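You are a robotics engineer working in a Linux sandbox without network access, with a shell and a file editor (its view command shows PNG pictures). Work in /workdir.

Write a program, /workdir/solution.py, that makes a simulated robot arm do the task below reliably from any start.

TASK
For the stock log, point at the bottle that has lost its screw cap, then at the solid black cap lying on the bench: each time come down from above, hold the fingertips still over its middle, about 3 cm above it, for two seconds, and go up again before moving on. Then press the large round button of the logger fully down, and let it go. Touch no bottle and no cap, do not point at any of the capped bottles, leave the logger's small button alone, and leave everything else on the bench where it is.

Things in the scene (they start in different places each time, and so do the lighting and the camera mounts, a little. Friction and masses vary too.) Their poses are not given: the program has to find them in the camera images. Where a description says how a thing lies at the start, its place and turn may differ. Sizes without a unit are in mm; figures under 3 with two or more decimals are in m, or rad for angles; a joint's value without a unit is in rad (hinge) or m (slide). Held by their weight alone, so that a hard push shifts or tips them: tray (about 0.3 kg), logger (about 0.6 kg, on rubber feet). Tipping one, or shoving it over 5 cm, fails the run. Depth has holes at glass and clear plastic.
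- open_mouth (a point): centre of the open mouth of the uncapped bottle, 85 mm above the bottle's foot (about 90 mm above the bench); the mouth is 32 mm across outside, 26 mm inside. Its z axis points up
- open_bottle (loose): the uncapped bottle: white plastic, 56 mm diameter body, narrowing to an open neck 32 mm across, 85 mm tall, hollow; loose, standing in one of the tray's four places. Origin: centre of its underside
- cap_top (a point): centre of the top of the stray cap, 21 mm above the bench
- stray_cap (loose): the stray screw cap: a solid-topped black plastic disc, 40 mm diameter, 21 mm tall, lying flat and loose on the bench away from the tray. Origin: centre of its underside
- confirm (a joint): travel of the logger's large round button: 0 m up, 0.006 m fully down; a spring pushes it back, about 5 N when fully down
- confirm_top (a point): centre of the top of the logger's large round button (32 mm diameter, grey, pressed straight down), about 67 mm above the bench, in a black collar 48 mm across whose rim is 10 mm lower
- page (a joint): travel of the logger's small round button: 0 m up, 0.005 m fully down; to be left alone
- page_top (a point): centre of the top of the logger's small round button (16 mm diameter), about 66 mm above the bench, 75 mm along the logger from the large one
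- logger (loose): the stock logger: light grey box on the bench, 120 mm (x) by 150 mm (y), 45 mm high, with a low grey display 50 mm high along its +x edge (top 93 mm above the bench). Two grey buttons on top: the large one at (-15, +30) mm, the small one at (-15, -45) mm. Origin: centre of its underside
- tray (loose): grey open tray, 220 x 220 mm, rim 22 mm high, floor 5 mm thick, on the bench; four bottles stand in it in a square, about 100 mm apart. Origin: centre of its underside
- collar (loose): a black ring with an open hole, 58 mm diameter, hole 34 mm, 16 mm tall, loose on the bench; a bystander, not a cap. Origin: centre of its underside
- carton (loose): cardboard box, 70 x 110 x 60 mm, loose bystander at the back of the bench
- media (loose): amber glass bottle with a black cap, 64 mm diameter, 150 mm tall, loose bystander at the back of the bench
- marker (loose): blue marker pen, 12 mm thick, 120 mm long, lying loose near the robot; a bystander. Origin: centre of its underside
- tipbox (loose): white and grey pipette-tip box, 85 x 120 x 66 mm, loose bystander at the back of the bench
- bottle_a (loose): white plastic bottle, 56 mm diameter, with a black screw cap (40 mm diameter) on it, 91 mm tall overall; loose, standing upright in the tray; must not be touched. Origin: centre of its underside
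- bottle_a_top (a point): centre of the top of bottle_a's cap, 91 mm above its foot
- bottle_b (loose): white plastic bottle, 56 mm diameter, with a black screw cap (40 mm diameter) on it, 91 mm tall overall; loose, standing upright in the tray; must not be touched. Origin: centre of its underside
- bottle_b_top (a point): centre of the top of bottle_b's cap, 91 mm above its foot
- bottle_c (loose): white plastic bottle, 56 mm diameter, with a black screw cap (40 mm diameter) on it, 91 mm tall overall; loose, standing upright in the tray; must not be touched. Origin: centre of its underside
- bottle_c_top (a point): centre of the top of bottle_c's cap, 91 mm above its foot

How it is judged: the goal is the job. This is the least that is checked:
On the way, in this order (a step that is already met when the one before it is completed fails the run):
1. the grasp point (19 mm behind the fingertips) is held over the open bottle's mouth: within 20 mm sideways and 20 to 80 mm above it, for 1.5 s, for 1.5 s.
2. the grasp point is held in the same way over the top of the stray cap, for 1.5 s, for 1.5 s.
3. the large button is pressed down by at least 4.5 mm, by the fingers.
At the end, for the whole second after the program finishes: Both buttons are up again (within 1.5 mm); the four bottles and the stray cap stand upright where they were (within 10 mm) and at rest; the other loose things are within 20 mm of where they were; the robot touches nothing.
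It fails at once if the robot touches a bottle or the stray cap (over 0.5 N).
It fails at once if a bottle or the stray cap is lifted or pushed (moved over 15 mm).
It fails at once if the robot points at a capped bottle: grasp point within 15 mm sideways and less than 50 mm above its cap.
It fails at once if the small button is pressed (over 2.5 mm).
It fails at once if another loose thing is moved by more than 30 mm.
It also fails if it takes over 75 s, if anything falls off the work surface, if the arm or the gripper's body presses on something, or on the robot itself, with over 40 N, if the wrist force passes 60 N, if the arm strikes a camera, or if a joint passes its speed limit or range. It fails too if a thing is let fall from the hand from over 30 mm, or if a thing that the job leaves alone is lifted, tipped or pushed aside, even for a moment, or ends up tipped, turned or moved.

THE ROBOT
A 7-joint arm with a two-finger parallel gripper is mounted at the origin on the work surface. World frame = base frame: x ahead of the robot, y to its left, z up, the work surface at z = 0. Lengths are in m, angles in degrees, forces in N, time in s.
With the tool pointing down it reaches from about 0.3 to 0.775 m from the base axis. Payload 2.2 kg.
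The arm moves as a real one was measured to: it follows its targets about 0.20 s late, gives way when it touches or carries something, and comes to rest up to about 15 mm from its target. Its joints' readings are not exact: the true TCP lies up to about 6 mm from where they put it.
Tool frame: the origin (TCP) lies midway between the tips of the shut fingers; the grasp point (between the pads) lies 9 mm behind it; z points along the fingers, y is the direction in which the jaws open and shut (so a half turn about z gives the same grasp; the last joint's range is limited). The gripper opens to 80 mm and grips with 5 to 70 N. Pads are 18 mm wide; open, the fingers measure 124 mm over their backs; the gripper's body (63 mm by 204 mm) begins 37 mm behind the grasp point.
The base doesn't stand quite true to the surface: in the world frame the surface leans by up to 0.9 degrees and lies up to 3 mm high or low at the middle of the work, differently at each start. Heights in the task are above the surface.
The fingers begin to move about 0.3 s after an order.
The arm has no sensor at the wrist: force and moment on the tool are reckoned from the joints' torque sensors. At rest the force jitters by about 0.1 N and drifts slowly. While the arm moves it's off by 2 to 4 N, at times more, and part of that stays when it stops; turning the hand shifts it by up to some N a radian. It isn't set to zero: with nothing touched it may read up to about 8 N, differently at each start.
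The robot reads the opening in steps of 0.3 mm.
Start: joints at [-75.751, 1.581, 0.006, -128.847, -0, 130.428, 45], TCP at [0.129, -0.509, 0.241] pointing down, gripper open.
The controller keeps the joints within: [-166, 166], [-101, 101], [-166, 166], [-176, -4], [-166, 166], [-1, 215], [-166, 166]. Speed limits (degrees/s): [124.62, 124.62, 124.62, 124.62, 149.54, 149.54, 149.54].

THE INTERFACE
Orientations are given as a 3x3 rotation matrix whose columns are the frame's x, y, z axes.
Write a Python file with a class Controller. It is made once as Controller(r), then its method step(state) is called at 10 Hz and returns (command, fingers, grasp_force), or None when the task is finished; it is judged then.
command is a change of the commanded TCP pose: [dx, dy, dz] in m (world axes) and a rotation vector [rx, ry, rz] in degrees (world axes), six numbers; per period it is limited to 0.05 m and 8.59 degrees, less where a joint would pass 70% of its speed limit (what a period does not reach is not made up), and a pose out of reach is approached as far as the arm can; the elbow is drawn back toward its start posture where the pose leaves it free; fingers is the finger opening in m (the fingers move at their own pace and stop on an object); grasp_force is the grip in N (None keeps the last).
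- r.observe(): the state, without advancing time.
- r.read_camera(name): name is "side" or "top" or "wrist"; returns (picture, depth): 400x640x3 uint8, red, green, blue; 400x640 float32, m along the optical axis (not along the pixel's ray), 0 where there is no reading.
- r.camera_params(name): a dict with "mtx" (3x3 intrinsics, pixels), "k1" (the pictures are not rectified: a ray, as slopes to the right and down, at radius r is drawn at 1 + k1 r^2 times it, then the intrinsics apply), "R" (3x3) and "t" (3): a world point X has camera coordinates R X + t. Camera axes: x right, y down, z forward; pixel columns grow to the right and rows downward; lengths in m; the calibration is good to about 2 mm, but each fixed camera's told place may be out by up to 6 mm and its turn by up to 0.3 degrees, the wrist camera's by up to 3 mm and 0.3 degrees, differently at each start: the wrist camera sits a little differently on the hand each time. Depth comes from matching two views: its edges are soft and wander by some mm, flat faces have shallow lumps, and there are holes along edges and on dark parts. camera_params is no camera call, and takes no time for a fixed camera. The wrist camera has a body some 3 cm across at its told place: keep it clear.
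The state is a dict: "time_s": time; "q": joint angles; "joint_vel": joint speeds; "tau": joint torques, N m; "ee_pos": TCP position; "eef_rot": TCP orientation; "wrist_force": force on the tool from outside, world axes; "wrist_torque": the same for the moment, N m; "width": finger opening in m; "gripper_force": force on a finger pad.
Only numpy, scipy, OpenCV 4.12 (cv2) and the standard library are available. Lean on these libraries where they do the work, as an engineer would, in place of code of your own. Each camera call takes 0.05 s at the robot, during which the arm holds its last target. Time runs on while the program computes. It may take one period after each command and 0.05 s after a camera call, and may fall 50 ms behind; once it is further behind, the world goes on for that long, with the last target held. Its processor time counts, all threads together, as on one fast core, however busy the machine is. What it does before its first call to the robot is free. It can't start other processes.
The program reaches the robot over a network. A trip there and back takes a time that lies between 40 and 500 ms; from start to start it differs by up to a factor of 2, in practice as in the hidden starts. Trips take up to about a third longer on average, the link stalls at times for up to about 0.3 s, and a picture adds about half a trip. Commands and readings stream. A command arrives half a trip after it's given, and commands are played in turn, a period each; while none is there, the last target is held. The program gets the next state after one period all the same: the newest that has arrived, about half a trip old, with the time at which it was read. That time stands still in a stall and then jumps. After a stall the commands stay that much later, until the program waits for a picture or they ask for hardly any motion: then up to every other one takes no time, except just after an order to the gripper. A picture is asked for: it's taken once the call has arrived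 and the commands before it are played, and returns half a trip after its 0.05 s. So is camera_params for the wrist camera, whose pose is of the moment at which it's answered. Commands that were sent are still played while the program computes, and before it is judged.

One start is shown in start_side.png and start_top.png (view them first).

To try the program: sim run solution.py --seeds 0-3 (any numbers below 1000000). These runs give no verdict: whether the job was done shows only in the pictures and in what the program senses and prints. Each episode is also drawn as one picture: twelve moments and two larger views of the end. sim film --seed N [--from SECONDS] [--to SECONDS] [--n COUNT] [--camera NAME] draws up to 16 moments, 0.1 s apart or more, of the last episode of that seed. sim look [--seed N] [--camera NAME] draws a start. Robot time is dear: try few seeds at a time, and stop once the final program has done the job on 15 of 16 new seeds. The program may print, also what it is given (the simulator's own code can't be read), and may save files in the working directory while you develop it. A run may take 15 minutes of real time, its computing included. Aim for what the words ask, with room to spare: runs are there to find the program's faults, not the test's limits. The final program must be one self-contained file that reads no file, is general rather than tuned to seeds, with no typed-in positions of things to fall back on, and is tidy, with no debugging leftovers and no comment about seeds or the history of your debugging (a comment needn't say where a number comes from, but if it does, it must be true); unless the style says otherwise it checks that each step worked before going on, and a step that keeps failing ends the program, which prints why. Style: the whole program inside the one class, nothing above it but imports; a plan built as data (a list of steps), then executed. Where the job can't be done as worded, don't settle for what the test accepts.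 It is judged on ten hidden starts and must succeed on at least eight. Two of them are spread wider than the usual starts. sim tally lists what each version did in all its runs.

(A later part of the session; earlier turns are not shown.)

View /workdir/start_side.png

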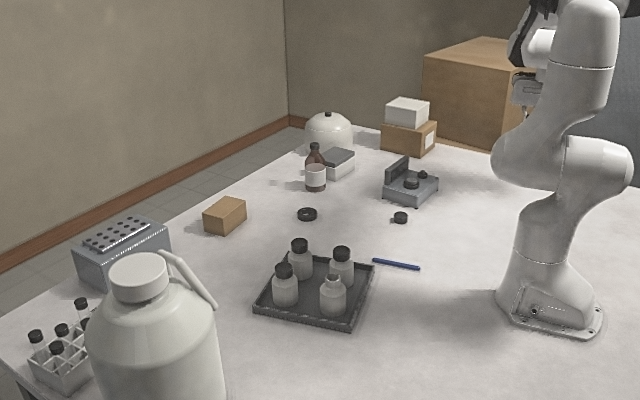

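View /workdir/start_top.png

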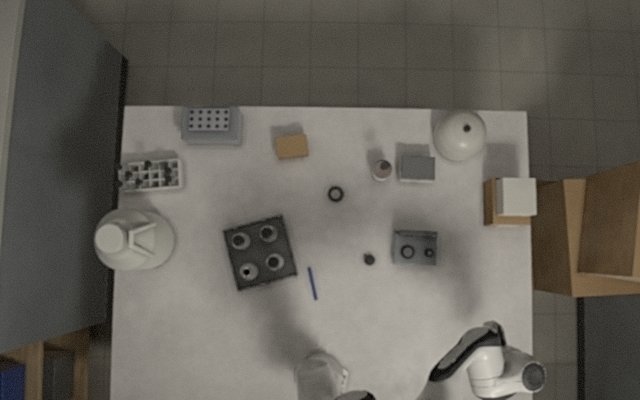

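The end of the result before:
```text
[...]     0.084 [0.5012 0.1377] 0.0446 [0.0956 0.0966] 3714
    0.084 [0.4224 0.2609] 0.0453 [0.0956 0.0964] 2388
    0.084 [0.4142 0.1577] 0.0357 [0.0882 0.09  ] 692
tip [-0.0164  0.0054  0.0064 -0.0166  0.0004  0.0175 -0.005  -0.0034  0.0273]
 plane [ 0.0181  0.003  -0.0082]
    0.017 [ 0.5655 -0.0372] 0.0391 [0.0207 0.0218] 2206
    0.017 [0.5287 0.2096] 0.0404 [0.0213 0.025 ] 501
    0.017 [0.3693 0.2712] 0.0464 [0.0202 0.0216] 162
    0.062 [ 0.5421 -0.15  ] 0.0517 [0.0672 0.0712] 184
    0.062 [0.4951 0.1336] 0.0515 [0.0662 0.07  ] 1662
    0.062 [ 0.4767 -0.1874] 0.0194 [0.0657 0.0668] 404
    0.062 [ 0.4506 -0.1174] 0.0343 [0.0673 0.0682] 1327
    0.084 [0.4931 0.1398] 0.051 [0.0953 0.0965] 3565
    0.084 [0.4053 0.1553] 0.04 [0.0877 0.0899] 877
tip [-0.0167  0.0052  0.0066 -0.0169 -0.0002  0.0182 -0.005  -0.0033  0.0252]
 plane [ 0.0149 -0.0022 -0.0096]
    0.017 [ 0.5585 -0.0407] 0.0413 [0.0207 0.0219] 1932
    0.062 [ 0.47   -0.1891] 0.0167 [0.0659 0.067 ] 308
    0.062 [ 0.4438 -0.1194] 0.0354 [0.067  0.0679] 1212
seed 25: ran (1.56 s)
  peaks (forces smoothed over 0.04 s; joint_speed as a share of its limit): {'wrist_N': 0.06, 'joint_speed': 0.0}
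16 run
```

```bash
cd /workdir; cat > solution.py <<'E'
import cv2
import numpy as np
from scipy import ndimage
from scipy.spatial.transform import Rotation


class Controller:
    """Points at the uncapped bottle and at the stray cap, then presses the logger's large button.

    The top camera gives rough places and an obstacle map. The wrist camera tells the things
    apart and measures each one from just above it. Lengths in m, angles in rad, forces in N.
    """

    class StepFailed(Exception):
        """A step's own check did not pass."""

    PERIOD = 0.1
    ATTEMPTS = 3
    GRIP = 20.0

    # Height map of the bench: lower corner, extent and cell size.
    MAP_ORIGIN = np.array([0.15, -0.75])
    MAP_SHAPE = (160, 300)
    CELL = 0.005
    REACH = (0.25, 0.80)

    # Round top faces: height above the bench and diameter.
    FACES = {"mouth": (0.090, 0.032), "cap": (0.021, 0.040), "button": (0.067, 0.032)}
    CAPPED_HEIGHT = 0.096
    GLASS_HEIGHT = 0.150
    BOTTLE_PLACES = np.array([[0.05, 0.05], [0.05, -0.05], [-0.05, -0.05], [-0.05, 0.05]])
    BUTTON_PLACE = np.array([-0.015, 0.030])
    BUTTON_TRAVEL = 0.006

    # Parts of the hand as boxes: x from, x to, half width in y, underside above the fingertips.
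    HAND = ((-0.032, 0.032, 0.102, 0.046), (0.032, 0.090, 0.030, 0.070))
    SIDE_MARGIN = 0.025
    WANTED_GAP = 0.030

    TRAVEL_HEIGHT = 0.23
    AIM_GAP = 0.085
    POINT_GAP = 0.030
    PRESS_GAP = 0.012
    HOLD_TIME = 2.2
    TRAVEL_SPEED = 0.30
    VERTICAL_SPEED = 0.12
    TURN_SPEED = 0.9
    PRESS_SPEED = 0.010
    PRESS_FORCE = 13.0

    def __init__(self, r):
        self.r = r
        self.plan = [
            (self.survey,),
            (self.pick_open_bottle,),
            *self.pointing_steps("mouth"),
            *self.pointing_steps("cap"),
            (self.aim, "button"),
            (self.lower, "button", self.PRESS_GAP),
            (self.press, "button"),
            (self.rise,),
            (self.check_released, "button"),
        ]
        self.rays = {}
        self.guesses = {}
        self.targets = {}
        self.bench = self.heights = self.tray = None
        self.state = r.observe()
        # Pose as commanded so far, and how far it is set beyond the goal to cancel the arm's droop.
        self.position = np.array(self.state["ee_pos"], float)
        self.rotation = Rotation.from_matrix(self.state["eef_rot"])
        self.commands = self.execute()

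    def pointing_steps(self, name):
        return [(self.aim, name), (self.lower, name, self.POINT_GAP), (self.hold, name), (self.rise,)]

    def step(self, state):
        self.state = state
        command = next(self.commands, None)
        return None if command is None else (command, 0.0, self.GRIP)

    def execute(self):
        """Runs the plan. A step that keeps failing ends it, with the hand raised."""
        for action, *arguments in self.plan:
            label = " ".join([action.__name__, *map(str, arguments)])
            for attempt in range(1, self.ATTEMPTS + 1):
                try:
                    yield from action(*arguments)
                    break
                except self.StepFailed as reason:
                    print(f"{label}: attempt {attempt} failed: {reason}")
            else:
                print(f"Stopped: '{label}' keeps failing, the job is not done.")
                yield from self.move(self.raised(), self.yaw(), self.VERTICAL_SPEED)
                return
        print(f"Job done after {self.state['time_s']:.1f} s.")

    # ---------------------------------------------------------------- steps

    def survey(self):
        """Finds the tray, the logger and likely caps in the top view."""
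        yield np.zeros(6)
        self.heights, darkness = self.map_bench()

        (centre, turn, misfit), = self.match([self.heights], self.tray_model, 0.125, range(0, 90, 5))
        if misfit > 0.017:
            raise self.StepFailed("no tray with four bottles in the top view")
        self.tray = centre, centre + self.turned(self.BOTTLE_PLACES, turn)

        (centre, turn, misfit), = self.match([self.heights], self.logger_model, 0.095, range(0, 360, 6))
        if misfit > 0.017:
            raise self.StepFailed("no logger in the top view")
        self.guesses["button"] = [centre + self.turned(self.BUTTON_PLACE, turn)]

        caps = self.match([self.heights, darkness], self.cap_model, 0.035, [0], count=self.ATTEMPTS)
        self.guesses["cap"] = [centre for centre, _, _ in caps]

    def pick_open_bottle(self):
        """Looks down on the tray; three bottles must show a cap and one must not."""
        centre, places = self.tray
        view = self.on_bench(centre, self.TRAVEL_HEIGHT)
        yield from self.move(view, self.free_yaw(view), self.TRAVEL_SPEED)
        points, heights = self.wrist_view()
        bare = []
        for place in places:
            near = np.linalg.norm(points[..., :2] - place, axis=-1) < 0.045
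            if np.count_nonzero(near & (heights > 0.080)) < 50:
                raise self.StepFailed("one of the tray's places shows no bottle")
            top = near & (heights > 0.080)
            if np.percentile(heights[top], 80) < (self.CAPPED_HEIGHT + self.FACES["mouth"][0]) / 2:
                bare.append(points[top][:, :2].mean(axis=0))
        if len(bare) != 1:
            raise self.StepFailed(f"{len(bare)} bottles look uncapped")
        self.guesses["mouth"] = bare

    def aim(self, name):
        """Goes over a thing, confirms what it is, and measures it from close above."""
        guesses = self.guesses[name]
        guess = guesses[0]
        guesses.append(guesses.pop(0))
        height = self.FACES[name][0]
        yaw = self.free_yaw(self.on_bench(guess, height + (-self.BUTTON_TRAVEL if name == "button" else self.POINT_GAP)))
        yield from self.move(self.raised(), self.yaw(), self.VERTICAL_SPEED)
        yield from self.move(self.on_bench(guess, self.TRAVEL_HEIGHT), yaw, self.TRAVEL_SPEED)
        target = self.find_face(name, guess)
        yield from self.move(target + [0, 0, self.AIM_GAP], yaw, self.VERTICAL_SPEED)
        self.targets[name] = self.find_face(name, target[:2])
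        print("DBG", name, np.round(guess, 4), np.round(target, 4), np.round(self.targets[name], 4), np.degrees(yaw), self.state["time_s"])

    def lower(self, name, gap):
        """Comes down until the fingertips rest `gap` above the thing's middle."""
        yield from self.settle_at(self.targets[name] + [0, 0, gap])

    def hold(self, name):
        """Keeps still, timed by the robot's own clock."""
        start = self.state
        while self.state["time_s"] - start["time_s"] < self.HOLD_TIME:
            yield np.zeros(6)
            if np.linalg.norm(self.state["ee_pos"] - start["ee_pos"]) > 0.003:
                raise self.StepFailed("the fingertips did not keep still")
        offset = self.state["ee_pos"] - self.targets[name]
        if np.linalg.norm(offset - [0, 0, self.POINT_GAP]) > 0.010:
            raise self.StepFailed("the fingertips drifted off the spot")
        print(f"Pointed at the {name}: {1e3 * np.hypot(*offset[:2]):.0f} mm aside, {1e3 * offset[2]:.0f} mm above.")

    def press(self, name):
        """Pushes down until the force is well past the spring's, so the button is on its stop."""
        top = self.targets[name]
        free = self.state["wrist_force"][2]
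        while self.state["wrist_force"][2] - free < self.PRESS_FORCE and self.position[2] > top[2] - 0.04:
            yield self.command(self.position - [0, 0, self.PRESS_SPEED * self.PERIOD], self.rotation)
            print("DBG", self.state["time_s"], np.round(1e3*(self.position - top), 1), np.round(1e3*(self.state["ee_pos"] - top), 1), np.round(self.state["wrist_force"] - [0,0,free], 1))
        for _ in range(8):
            yield np.zeros(6)
            print("DBG", self.state["time_s"], np.round(1e3*(self.position - top), 1), np.round(1e3*(self.state["ee_pos"] - top), 1), np.round(self.state["wrist_force"] - [0,0,free], 1))

    def rise(self):
        """Goes straight up to the travel height."""
        goal = self.raised()
        yield from self.move(goal, self.yaw(), self.VERTICAL_SPEED)
        if self.state["ee_pos"][2] < goal[2] - 0.025:
            raise self.StepFailed("the hand did not come up")

    def check_released(self, name):
        """Sees that the button has come back up."""
        yield np.zeros(6)
        self.find_face(name, self.targets[name][:2])

    # --------------------------------------------------------------- motion

    def yaw(self):
        x_axis = self.rotation.apply([1, 0, 0])
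        return np.arctan2(x_axis[1], x_axis[0])

    def raised(self):
        return self.on_bench(self.position[:2], self.TRAVEL_HEIGHT)

    def command(self, position, rotation):
        """The command that takes the commanded pose to this one."""
        change = np.r_[position - self.position, (rotation * self.rotation.inv()).as_rotvec(degrees=True)]
        self.position, self.rotation = position, rotation
        return change

    def move(self, goal, yaw, speed):
        """Moves smoothly, fingers down, on an arc round the base, and waits for rest."""
        start, end = (np.array([np.hypot(p[0], p[1]), np.arctan2(p[1], p[0]), p[2], a])
                      for p, a in ((self.position, self.yaw()), (goal, yaw)))
        length, turn = np.linalg.norm(goal - self.position), abs(end[3] - start[3])
        if length < 1e-4 and turn < 1e-3:
            return
        duration = max(length / speed, turn / self.TURN_SPEED) + 0.3
        for phase in np.linspace(0, np.pi, int(np.ceil(duration / self.PERIOD)) + 1)[1:]:
            radius, bearing, z, angle = start + (end - start) * (1 - np.cos(phase)) / 2
            yield self.command(np.array([radius * np.cos(bearing), radius * np.sin(bearing), z]),
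                               Rotation.from_euler("xz", [np.pi, angle]))
        yield from self.come_to_rest()

    def come_to_rest(self):
        """Waits until the commands sent are played and the arm has stopped."""
        self.r.camera_params("wrist")  # answered only once the queued commands are played
        yield np.zeros(6)
        anchor = self.state
        deadline = anchor["time_s"] + 2.0
        while self.state["time_s"] < min(anchor["time_s"] + 0.25, deadline):
            yield np.zeros(6)
            if np.linalg.norm(self.state["ee_pos"] - anchor["ee_pos"]) > 0.0005:
                anchor = self.state

    def settle_at(self, goal):
        """Moves to the goal, then trims away the distance by which the arm stops short."""
        yield from self.move(goal, self.yaw(), self.VERTICAL_SPEED / 2)
        for _ in range(3):
            error = goal - self.state["ee_pos"]
            print("DBG err", np.round(error * 1e3, 1), self.state["time_s"])
            if np.linalg.norm(error) < 0.0025 or np.linalg.norm(error) > 0.025:
                break
            yield from self.move(self.position + error, self.yaw(), self.VERTICAL_SPEED / 2)
        miss = np.linalg.norm(goal - self.state["ee_pos"])
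        print("DBG miss", miss)
        if miss > 0.006:
            raise self.StepFailed(f"the arm stops {1e3 * miss:.0f} mm from its goal")

    def free_yaw(self, tip):
        """The hand's yaw, nearest to facing outward, that keeps it clear with the fingertips at `tip`."""
        cells = self.cell_centres().reshape(-1, 2) - tip[:2]
        near = np.linalg.norm(cells, axis=1) < 0.16
        cells, heights = cells[near], self.heights.ravel()[near]
        tip_height = tip[2] - self.on_bench(tip[:2], 0)[2]

        def gap(yaw):
            x, y = self.turned(cells, -yaw).T
            gaps = [self.WANTED_GAP]
            for back, front, half_width, underside in self.HAND:
                aside = np.maximum(np.maximum(back - x, x - front), abs(y) - half_width)
                gaps.append(np.maximum(aside - self.SIDE_MARGIN + self.WANTED_GAP, tip_height + underside - heights).min())
            return min(gaps)

        outward = np.arctan2(tip[1], tip[0])
        yaw = max(outward + np.radians(sorted(range(-90, 91, 10), key=abs)), key=gap)
        print("DBG gap", gap(yaw), np.degrees(yaw - outward))
        if gap(yaw) < 0.008:
            raise self.StepFailed("there is no room for the hand")
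        return yaw

    # ----------------------------------------------------------- perception

    def cloud(self, camera):
        """Takes a picture; returns it and each pixel's world point (NaN where there is no depth)."""
        picture, depth = self.r.read_camera(camera)
        params = self.r.camera_params(camera)
        if camera not in self.rays:
            pixels = np.indices(depth.shape, float)[::-1].reshape(2, -1).T.copy()
            slopes = cv2.undistortPoints(pixels[:, None], params["mtx"], np.array([params["k1"], 0, 0, 0]))
            self.rays[camera] = np.dstack([slopes.reshape(*depth.shape, 2), np.ones(depth.shape)])
        local = self.rays[camera] * np.where(depth > 0, depth, np.nan)[..., None]
        return picture, (local - params["t"]) @ params["R"]

    def fit_bench(self, points):
        """Coefficients (a, b, c) of the bench's plane z = a x + b y + c."""
        points = points[::4, ::4].reshape(-1, 3)
        points = points[abs(points[:, 2]) < 0.035]
        if len(points) < 300:
            raise self.StepFailed("the bench is not in view")
        design = np.c_[points[:, :2], np.ones(len(points))]
        plane = np.array([0, 0, np.median(points[:, 2])])
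        for share in (80, 70, 60, 50, 50, 50):
            residual = abs(design @ plane - points[:, 2])
            keep = residual <= np.percentile(residual, share)
            plane = np.linalg.lstsq(design[keep], points[keep, 2], rcond=None)[0]
        return plane

    @staticmethod
    def above(plane, points):
        return points[..., 2] - points[..., :2] @ plane[:2] - plane[2]

    @staticmethod
    def turned(xy, angle):
        return xy @ np.array([[np.cos(angle), np.sin(angle)], [-np.sin(angle), np.cos(angle)]])

    def on_bench(self, xy, height):
        return np.r_[xy, self.bench @ np.r_[xy, 1] + height]

    def cell_centres(self):
        return self.MAP_ORIGIN + self.CELL * np.dstack(np.indices(self.MAP_SHAPE))

    def map_bench(self):
        """Maps of height and of darkness over the bench, from the top camera."""
        picture, points = self.cloud("top")
        self.bench = self.fit_bench(points)
        holes = np.isnan(points[..., 2])
        glass = ndimage.binary_opening(holes, np.ones((5, 5)))
        nearest = ndimage.distance_transform_edt(holes, return_distances=False, return_indices=True)
        points = points[tuple(nearest)]
        heights = np.maximum(self.above(self.bench, points), 0)
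        grey = cv2.cvtColor(picture, cv2.COLOR_RGB2GRAY)
        darkness = 1 - grey / np.maximum(cv2.medianBlur(grey, 41), 1)
        heights[glass] = np.maximum(heights[glass], self.GLASS_HEIGHT)

        cells = np.rint((points[..., :2] - self.MAP_ORIGIN) / self.CELL).astype(int)
        inside = ((cells >= 0) & (cells < self.MAP_SHAPE)).all(axis=-1) & (points[..., 2] > -0.05)
        maps = np.full((2, *self.MAP_SHAPE), -np.inf, np.float32)
        # Darkness is scaled so that black weighs about as much as the cap's height.
        for layer, values in zip(maps, (heights, 0.03 * darkness)):
            np.maximum.at(layer, tuple(cells[inside].T), values[inside])
        nearest = ndimage.distance_transform_edt(np.isinf(maps[0]), return_distances=False, return_indices=True)
        return [layer[tuple(nearest)] for layer in maps]

    def tray_model(self, x, y):
        edge = np.maximum(abs(x), abs(y))
        bottle = np.hypot(abs(x) - 0.05, abs(y) - 0.05)
        return [np.select([bottle < 0.020, bottle < 0.028, edge < 0.102, edge < 0.110], [0.092, 0.065, 0.005, 0.022])]

    def logger_model(self, x, y):
        body = (abs(x) < 0.060) & (abs(y) < 0.075)
        button = np.hypot(x - self.BUTTON_PLACE[0], y - self.BUTTON_PLACE[1])
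        small = np.hypot(x + 0.015, y + 0.045)
        return [np.select([body & (x > 0.045), button < 0.016, button < 0.024, small < 0.010, body],
                          [0.093, 0.067, 0.057, 0.062, 0.047])]

    def cap_model(self, x, y):
        height, diameter = self.FACES["cap"]
        return [height * (np.hypot(x, y) < diameter / 2)] * 2

    def match(self, maps, model, half_size, turns, count=1):
        """The best places within reach for a model of the maps, as (centre, turn, rms misfit)."""
        n = round(half_size / self.CELL)
        offsets = self.CELL * (np.dstack(np.indices((2 * n + 1, 2 * n + 1))) - n)
        image = np.pad(np.dstack(maps), ((n, n), (n, n), (0, 0)))
        turns = np.radians(turns)
        misfits = []
        for turn in turns:
            template = np.dstack(model(*np.moveaxis(self.turned(offsets, -turn), -1, 0))).astype(np.float32)
            template = cv2.GaussianBlur(template, (3, 3), 0)
            misfits.append(cv2.matchTemplate(image, template, cv2.TM_SQDIFF) / template.size)
        best, best_turn = np.min(misfits, axis=0), np.argmin(misfits, axis=0)
        centres = self.cell_centres()
        radius = np.linalg.norm(centres, axis=-1)
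        best[(radius < self.REACH[0]) | (radius > self.REACH[1])] = np.inf
        found = []
        for _ in range(count):
            cell = np.unravel_index(best.argmin(), best.shape)
            found.append((centres[cell], turns[best_turn[cell]], np.sqrt(best[cell])))
            best[np.linalg.norm(centres - centres[cell], axis=-1) < 2 * half_size] = np.inf
        return found

    def wrist_view(self):
        """World points seen by the wrist camera, and their heights above the bench seen with them."""
        _, points = self.cloud("wrist")
        return points, self.above(self.fit_bench(points), points)

    def find_face(self, name, guess):
        """Centre of a round top face near `guess`, checked for height, size and being solid or open."""
        height, diameter = self.FACES[name]
        points, heights = self.wrist_view()
        near = np.linalg.norm(points[..., :2] - guess, axis=-1) < 0.050
        level = near & (abs(heights - height) < 0.003)
        labels, count = ndimage.label(ndimage.binary_closing(level, iterations=2))
        for label in np.argsort(-np.bincount(labels.ravel())[1:])[:3] + 1:
            face = level & (labels == label)
            if np.count_nonzero(face) < 40:
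                break
            centre, radius = cv2.minEnclosingCircle(points[face][:, :2].astype(np.float32))
            distance = np.linalg.norm(points[..., :2] - centre, axis=-1)
            solid = np.count_nonzero(face & (distance < 0.008)) > 0.05 * np.count_nonzero(face)
            covered = np.count_nonzero((distance < radius) & (abs(heights - height - 0.008) < 0.004)) > 0.2 * np.count_nonzero(face)
            print("DBG face", name, np.count_nonzero(face), round(2 * radius, 4), np.count_nonzero(face & (distance < 0.008)) / np.count_nonzero(face), covered, np.median(heights[face]))
            if abs(2 * radius - diameter) < 0.007 and solid == (name != "mouth") and not covered:
                return np.r_[centre, np.median(points[face][:, 2])]
        raise self.StepFailed(f"the wrist camera sees no {name} here")
E
cat > offtop.py <<'E'
import pickle,glob,time,cv2,numpy as np
from solution import Controller
np.set_printoptions(precision=4,suppress=True,linewidth=150)
class R:
    def __init__(s,d): s.d=d
    def observe(s): return dict(ee_pos=np.zeros(3),eef_rot=np.eye(3))
    def read_camera(s,n): return s.d[0]
    def camera_params(s,n): return s.d[1]
ims=[]
for f in sorted(glob.glob('data/top*.pkl')):
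    c=Controller(R(pickle.load(open(f,'rb')))); t=time.process_time()
    H,D=c.map_bench(); c.heights=H
    T=c.match([H],c.tray_model,.125,range(0,90,5),2);L=c.match([H],c.logger_model,.095,range(0,360,6),2);C=c.match([H,D],c.cap_model,.035,[0],3)
    print(round(time.process_time()-t,2),[(x[0][0].round(3).item(),x[0][1].round(3).item(),round(np.degrees(x[1]))) for x in (T[0],L[0],C[0])],*[np.array([x[2] for x in A]) for A in (T,L,C)])
    im=cv2.applyColorMap(np.clip(H/.16*255,0,255).astype('u1'),cv2.COLORMAP_TURBO)
    P=list(T[0][0]+c.turned(c.BOTTLE_PLACES,T[0][1]))+[L[0][0]+c.turned(c.BUTTON_PLACE,L[0][1]),C[0][0]]
    for p in P:
        i,j=np.rint((p-c.MAP_ORIGIN)/c.CELL).astype(int); cv2.circle(im,(int(j),int(i)),6,(255,255,255))
    ims.append(cv2.resize(im[::-1,::-1],None,fx=1.5,fy=1.5))
cv2.imwrite('m.png',np.vstack([np.hstack(ims[i:i+4]) for i in range(0,16,4)]))
E
python3 offtop.py
```

View /workdir/m.png

```text
0.34 [(0.4, 0.22, 80), (0.565, -0.01, 18), (0.505, -0.295, 0)] [0.0101 0.0259] [0.0119 0.0207] [0.0045 0.0065 0.0071]
0.35 [(0.395, 0.255, 0), (0.49, -0.18, 42), (0.69, -0.025, 0)] [0.0158 0.0262] [0.0086 0.0219] [0.0045 0.0063 0.0067]
0.33 [(0.425, 0.325, 75), (0.52, 0.04, 54), (0.42, -0.36, 0)] [0.0122 0.0263] [0.0106 0.0205] [0.0045 0.0062 0.0063]
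0.22 [(0.535, 0.29, 85), (0.455, -0.105, 6), (0.55, -0.23, 0)] [0.0131 0.026 ] [0.0098 0.021 ] [0.0038 0.0064 0.0067]
0.22 [(0.54, 0.36, 40), (0.595, -0.205, 354), (0.485, -0.11, 0)] [0.0109 0.0273] [0.014  0.0211] [0.0041 0.0064 0.0066]
0.22 [(0.46, 0.215, 70), (0.575, -0.095, 348), (0.44, -0.135, 0)] [0.0147 0.0275] [0.0116 0.0216] [0.0044 0.0063 0.0067]
0.22 [(0.505, 0.295, 20), (0.425, -0.085, 354), (0.665, -0.05, 0)] [0.0136 0.025 ] [0.0095 0.021 ] [0.005  0.0064 0.0065]
0.23 [(0.515, 0.305, 80), (0.465, -0.065, 24), (0.51, -0.21, 0)] [0.0139 0.0255] [0.0092 0.019 ] [0.0039 0.0059 0.0066]
0.23 [(0.51, 0.32, 5), (0.545, -0.295, 348), (0.665, -0.07, 0)] [0.0129 0.0273] [0.0111 0.0213] [0.0045 0.0066 0.0068]
0.23 [(0.385, 0.295, 80), (0.665, 0.06, 12), (0.585, -0.385, 0)] [0.0113 0.0272] [0.0164 0.0241] [0.0046 0.0065 0.0066]
0.24 [(0.455, 0.33, 25), (0.445, 0.0, 12), (0.525, -0.33, 0)] [0.011  0.0253] [0.0095 0.0204] [0.0034 0.0065 0.0069]
0.21 [(0.57, 0.26, 60), (0.555, -0.34, 18), (0.71, -0.025, 0)] [0.0156 0.0259] [0.009  0.0275] [0.0037 0.0065 0.0068]
0.22 [(0.52, 0.15, 50), (0.485, -0.145, 342), (0.56, -0.275, 0)] [0.0114 0.0256] [0.0107 0.0202] [0.0049 0.0065 0.0067]
0.23 [(0.52, 0.26, 15), (0.7, -0.025, 12), (0.49, -0.145, 0)] [0.0122 0.0253] [0.0136 0.0199] [0.0036 0.0063 0.0066]
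0.21 [(0.45, 0.19, 10), (0.56, -0.185, 24), (0.43, -0.015, 0)] [0.014  0.0274] [0.0099 0.022 ] [0.0038 0.0066 0.0068]
0.22 [(0.4, 0.25, 85), (0.415, -0.2, 354), (0.62, -0.17, 0)] [0.0129 0.0251] [0.0116 0.0211] [0.0042 0.0064 0.0064]
```

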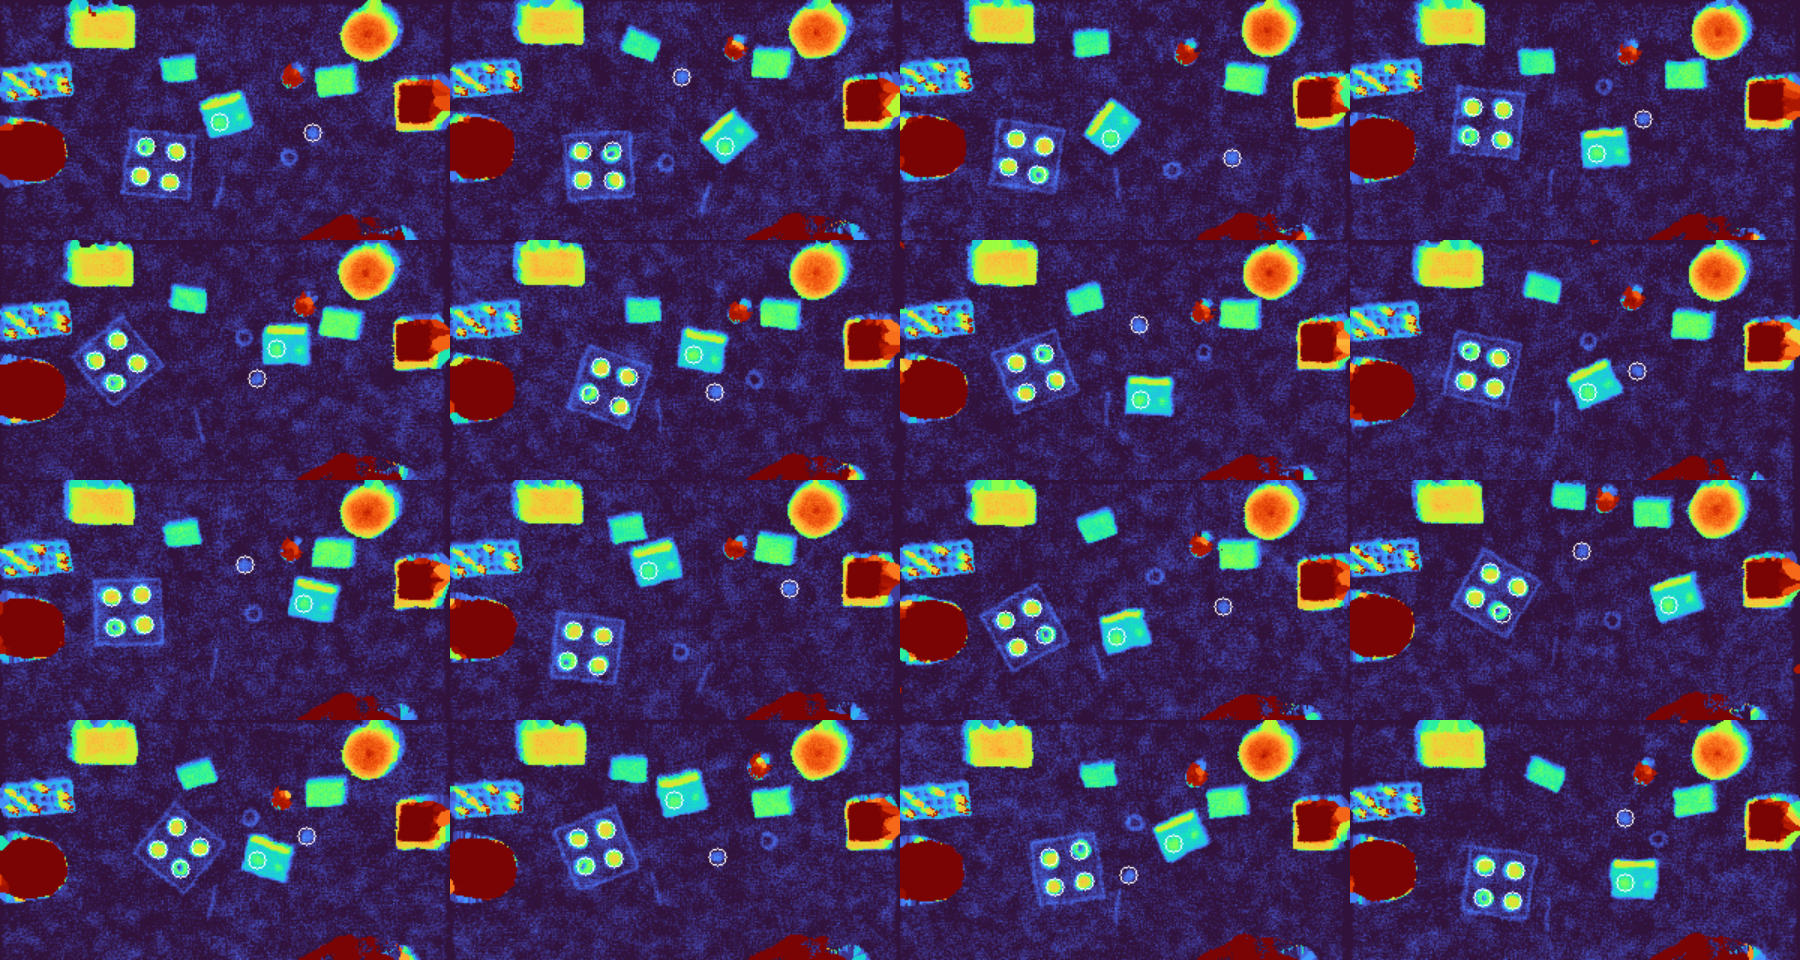

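```bash
cd /workdir; python3 - <<'E'
s=open('solution.py').read()
a=s.index("    def tray_model"); b=s.index("    def match")
s=s[:a]+'''    # A model gives, at offsets (x, y) from a thing's centre, the expected maps and where they count.

    def tray_model(self, x, y):
        edge = np.maximum(abs(x), abs(y))
        bottle = np.hypot(abs(x) - 0.05, abs(y) - 0.05)
        heights = np.select([bottle < 0.020, bottle < 0.028, edge < 0.102, edge < 0.110], [0.092, 0.065, 0.005, 0.022])
        return [heights], edge < 0.115

    def logger_model(self, x, y):
        outside = np.maximum(abs(x) - 0.060, abs(y) - 0.075)
        body = outside < 0
        large = np.hypot(x - self.BUTTON_PLACE[0], y - self.BUTTON_PLACE[1])
        small = np.hypot(x + 0.015, y + 0.045)
        heights = np.select([body & (x > 0.045), large < 0.016, large < 0.024, small < 0.010, body],
                            [0.093, 0.067, 0.057, 0.062, 0.047])
        return [heights], outside < 0.015

    def cap_model(self, x, y):
        height, diameter = self.FACES["cap"]
        disc = np.hypot(x, y) < diameter / 2
        return [height * disc, 0.7 * self.DARKNESS_WEIGHT * disc], np.hypot(x, y) < 0.032

'''+s[b:]
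s=s.replace('''            template = np.dstack(model(*np.moveaxis(self.turned(offsets, -turn), -1, 0))).astype(np.float32)
            template = cv2.GaussianBlur(template, (3, 3), 0)
            misfits.append(cv2.matchTemplate(image, template, cv2.TM_SQDIFF) / template.size)
''','''            layers, mask = model(*np.moveaxis(self.turned(offsets, -turn), -1, 0))
            template = cv2.GaussianBlur(np.dstack(layers).astype(np.float32), (3, 3), 0)
            misfits.append(cv2.matchTemplate(image, template, cv2.TM_SQDIFF, mask=mask.astype(np.uint8)) / mask.sum())
''')
s=s.replace('''        # Darkness is scaled so that black weighs about as much as the cap's height.
''','').replace("0.03 * darkness","self.DARKNESS_WEIGHT * darkness")
s=s.replace("    REACH = (0.25, 0.80)\n","    REACH = (0.25, 0.85)\n    DARKNESS_WEIGHT = 0.05  # height that counts as much in a match as black against the bench\n")
s=s.replace("self.tray_model, 0.125","self.tray_model, 0.16").replace("self.logger_model, 0.095","self.logger_model, 0.12")
open('solution.py','w').write(s)
E
sed -i 's/,\.125,/,.16,/;s/,\.095,/,.12,/' offtop.py; python3 offtop.py
```

```text
0.85 [(0.4, 0.22, 80), (0.565, -0.01, 18), (0.505, -0.295, 0)] [0.0108 0.0302] [0.0137 0.0214] [0.0096 0.0144 0.0145]
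0.84 [(0.395, 0.255, 0), (0.49, -0.18, 42), (0.69, -0.025, 0)] [0.0175 0.0291] [0.0096 0.0245] [0.01   0.0144 0.0145]
0.82 [(0.425, 0.325, 75), (0.52, 0.04, 54), (0.42, -0.36, 0)] [0.0132 0.0302] [0.0123 0.0216] [0.0092 0.0137 0.0144]
0.75 [(0.535, 0.29, 85), (0.455, -0.105, 6), (0.55, -0.23, 0)] [0.0143 0.0291] [0.0114 0.0222] [0.0093 0.0139 0.0141]
0.71 [(0.54, 0.36, 40), (0.6, -0.205, 6), (0.485, -0.11, 0)] [0.012  0.0295] [0.0157 0.0269] [0.0091 0.013  0.0132]
0.79 [(0.46, 0.215, 70), (0.575, -0.095, 348), (0.44, -0.135, 0)] [0.016  0.0276] [0.0135 0.0231] [0.0092 0.0128 0.013 ]
0.74 [(0.505, 0.295, 20), (0.425, -0.085, 354), (0.665, -0.045, 0)] [0.0149 0.0283] [0.011  0.0231] [0.0108 0.0145 0.0148]
0.82 [(0.515, 0.305, 80), (0.465, -0.065, 24), (0.515, -0.21, 0)] [0.0152 0.0282] [0.0105 0.0224] [0.0079 0.0138 0.0139]
0.78 [(0.51, 0.32, 5), (0.545, -0.295, 348), (0.665, -0.065, 0)] [0.0139 0.0283] [0.0129 0.0259] [0.0095 0.0142 0.0147]
0.79 [(0.385, 0.295, 80), (0.67, 0.06, 18), (0.585, -0.385, 0)] [0.0122 0.0291] [0.0152 0.0228] [0.01   0.0137 0.014 ]
0.75 [(0.455, 0.33, 25), (0.445, 0.0, 12), (0.525, -0.33, 0)] [0.0122 0.0279] [0.0109 0.0231] [0.0084 0.0143 0.0145]
0.69 [(0.57, 0.26, 60), (0.555, -0.34, 18), (0.71, -0.025, 0)] [0.0173 0.0286] [0.0105 0.0281] [0.008 0.013 0.013]
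0.7 [(0.52, 0.15, 50), (0.485, -0.145, 342), (0.555, -0.275, 0)] [0.0127 0.0307] [0.0124 0.0216] [0.0101 0.0132 0.0142]
0.77 [(0.52, 0.26, 15), (0.7, -0.025, 12), (0.49, -0.145, 0)] [0.0134 0.0282] [0.0158 0.0226] [0.0087 0.0134 0.0148]
0.79 [(0.45, 0.19, 10), (0.56, -0.19, 24), (0.43, -0.015, 0)] [0.0153 0.0286] [0.0106 0.0268] [0.0085 0.0133 0.0144]
0.82 [(0.4, 0.25, 85), (0.415, -0.2, 354), (0.62, -0.165, 0)] [0.014  0.0284] [0.0135 0.0214] [0.0087 0.0137 0.014 ]
```

```bash
cd /workdir; cat > prof.py <<'E'
exec(open('offtop.py').read().split('ims=[]')[0])
from scipy import ndimage
for f in sorted(glob.glob('data/top*.pkl'))[::2]:
    c=Controller(R(pickle.load(open(f,'rb'))));H,D=c.map_bench()
    (p,a,m),=c.match([H],c.logger_model,.12,range(0,360,6))
    x=np.arange(-.08,.09,.005); P=p+c.turned(np.c_[x,0*x-.012],a)
    print(p,np.rint(1e3*ndimage.map_coordinates(H,((P-c.MAP_ORIGIN)/c.CELL).T,order=1)).astype(int))
E
python3 prof.py
```

```text
[ 0.565 -0.01 ] [ 5  8 10 25 42 47 45 45 51 51 52 51 48 45 41 46 45 46 48 48 47 46 52 71 92 92 88 72 56 38 15  1  0  0]
[0.52 0.04] [ 1  1  7 21 34 41 43 46 50 38 43 47 49 49 51 46 47 47 46 46 47 45 47 59 83 96 98 92 79 36 11 10  5  0]
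[ 0.6   -0.205] [ 3  1  4 20 39 42 44 42 42 43 44 45 40 42 43 43 42 44 46 46 43 47 56 85 94 95 88 77 70 33  9  5  4  4]
[ 0.425 -0.085] [ 1  3  1  2 16 36 42 46 47 49 49 48 45 44 44 45 44 43 45 43 44 44 45 45 71 88 92 85 60 26  9  6  2  2]
[ 0.545 -0.295] [ 0  1  2 23 39 48 46 45 46 42 41 43 44 45 47 45 44 46 45 43 46 47 50 63 92 96 94 82 67 49 23 10  6  3]
[0.445 0.   ] [ 1  1  0  3 20 34 44 42 45 49 48 47 46 44 42 44 47 47 45 47 48 47 44 49 56 77 92 94 82 36 14  4  3  6]
[ 0.485 -0.145] [ 5  1  4 10 33 43 43 46 44 44 50 52 48 46 47 53 49 50 53 54 48 42 56 79 90 90 83 51 41 15  3  0  1  0]
[ 0.56 -0.19] [ 2  5  5  1 10 36 43 48 49 51 50 50 45 45 51 51 49 50 45 47 45 42 45 51 71 89 97 89 77 43 12  7  6  2]
```

```bash
cd /workdir; python3 - <<'E'
s=open('solution.py').read()
s=s.replace("body & (x > 0.045)","body & (x > 0.040)").replace("return [heights], outside < 0.015","return [heights], (outside < 0.015) & (x < 0.060)  # the display hides the bench behind it")
s=s.replace('''        if misfit > 0.017:
            raise self.StepFailed("no tray''','''        if misfit > 0.025:
            raise self.StepFailed("no tray''').replace("misfit > 0.017","misfit > 0.019")
open('solution.py','w').write(s)
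E
python3 offtop.py; sim run solution.py --seeds 1
```

```text
0.81 [(0.4, 0.22, 80), (0.56, -0.01, 18), (0.505, -0.295, 0)] [0.0108 0.0302] [0.0078 0.0231] [0.0096 0.0144 0.0145]
0.71 [(0.395, 0.255, 0), (0.49, -0.18, 42), (0.69, -0.025, 0)] [0.0175 0.0291] [0.0076 0.0243] [0.01   0.0144 0.0145]
0.7 [(0.425, 0.325, 75), (0.52, 0.04, 54), (0.42, -0.36, 0)] [0.0132 0.0302] [0.0084 0.0235] [0.0092 0.0137 0.0144]
0.74 [(0.535, 0.29, 85), (0.45, -0.105, 6), (0.55, -0.23, 0)] [0.0143 0.0291] [0.0091 0.0235] [0.0093 0.0139 0.0141]
0.71 [(0.54, 0.36, 40), (0.59, -0.205, 0), (0.485, -0.11, 0)] [0.012  0.0295] [0.0094 0.0293] [0.0091 0.013  0.0132]
0.82 [(0.46, 0.215, 70), (0.575, -0.09, 348), (0.44, -0.135, 0)] [0.016  0.0276] [0.0081 0.0245] [0.0092 0.0128 0.013 ]
0.74 [(0.505, 0.295, 20), (0.425, -0.085, 354), (0.665, -0.045, 0)] [0.0149 0.0283] [0.0085 0.0239] [0.0108 0.0145 0.0148]
0.84 [(0.515, 0.305, 80), (0.465, -0.07, 24), (0.515, -0.21, 0)] [0.0152 0.0282] [0.0076 0.0241] [0.0079 0.0138 0.0139]
0.74 [(0.51, 0.32, 5), (0.54, -0.295, 348), (0.665, -0.065, 0)] [0.0139 0.0283] [0.0083 0.0282] [0.0095 0.0142 0.0147]
0.72 [(0.385, 0.295, 80), (0.665, 0.06, 12), (0.585, -0.385, 0)] [0.0122 0.0291] [0.0085 0.0242] [0.01   0.0137 0.014 ]
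0.84 [(0.455, 0.33, 25), (0.445, 0.0, 12), (0.525, -0.33, 0)] [0.0122 0.0279] [0.0094 0.0235] [0.0084 0.0143 0.0145]
0.79 [(0.57, 0.26, 60), (0.555, -0.34, 18), (0.71, -0.025, 0)] [0.0173 0.0286] [0.009  0.0277] [0.008 0.013 0.013]
0.77 [(0.52, 0.15, 50), (0.485, -0.14, 342), (0.555, -0.275, 0)] [0.0127 0.0307] [0.0094 0.0236] [0.0101 0.0132 0.0142]
0.78 [(0.52, 0.26, 15), (0.695, -0.025, 12), (0.49, -0.145, 0)] [0.0134 0.0282] [0.0082 0.0247] [0.0087 0.0134 0.0148]
0.73 [(0.45, 0.19, 10), (0.56, -0.19, 24), (0.43, -0.015, 0)] [0.0153 0.0286] [0.008  0.0297] [0.0085 0.0133 0.0144]
0.75 [(0.4, 0.25, 85), (0.415, -0.2, 0), (0.62, -0.165, 0)] [0.014  0.0284] [0.0097 0.0232] [0.0087 0.0137 0.014 ]
seed 1: ran (7.49 s, 0.79 s of it while the program computed)
  peaks (forces smoothed over 0.04 s; joint_speed as a share of its limit): {'wrist_N': 0.95, 'joint_speed': 0.28}
  printed:
    DBG gap 0.03 0.0
    pick_open_bottle: attempt 1 failed: 0 bottles look uncapped
    DBG gap 0.03 0.0
    pick_open_bottle: attempt 2 failed: 0 bottles look uncapped
    DBG gap 0.03 0.0
    pick_open_bottle: attempt 3 failed: 0 bottles look uncapped
    Stopped: 'pick_open_bottle' keeps failing, the job is not done.
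seed 1 drawn, picture: /workdir/pics/film_19_1.png
1 run
```

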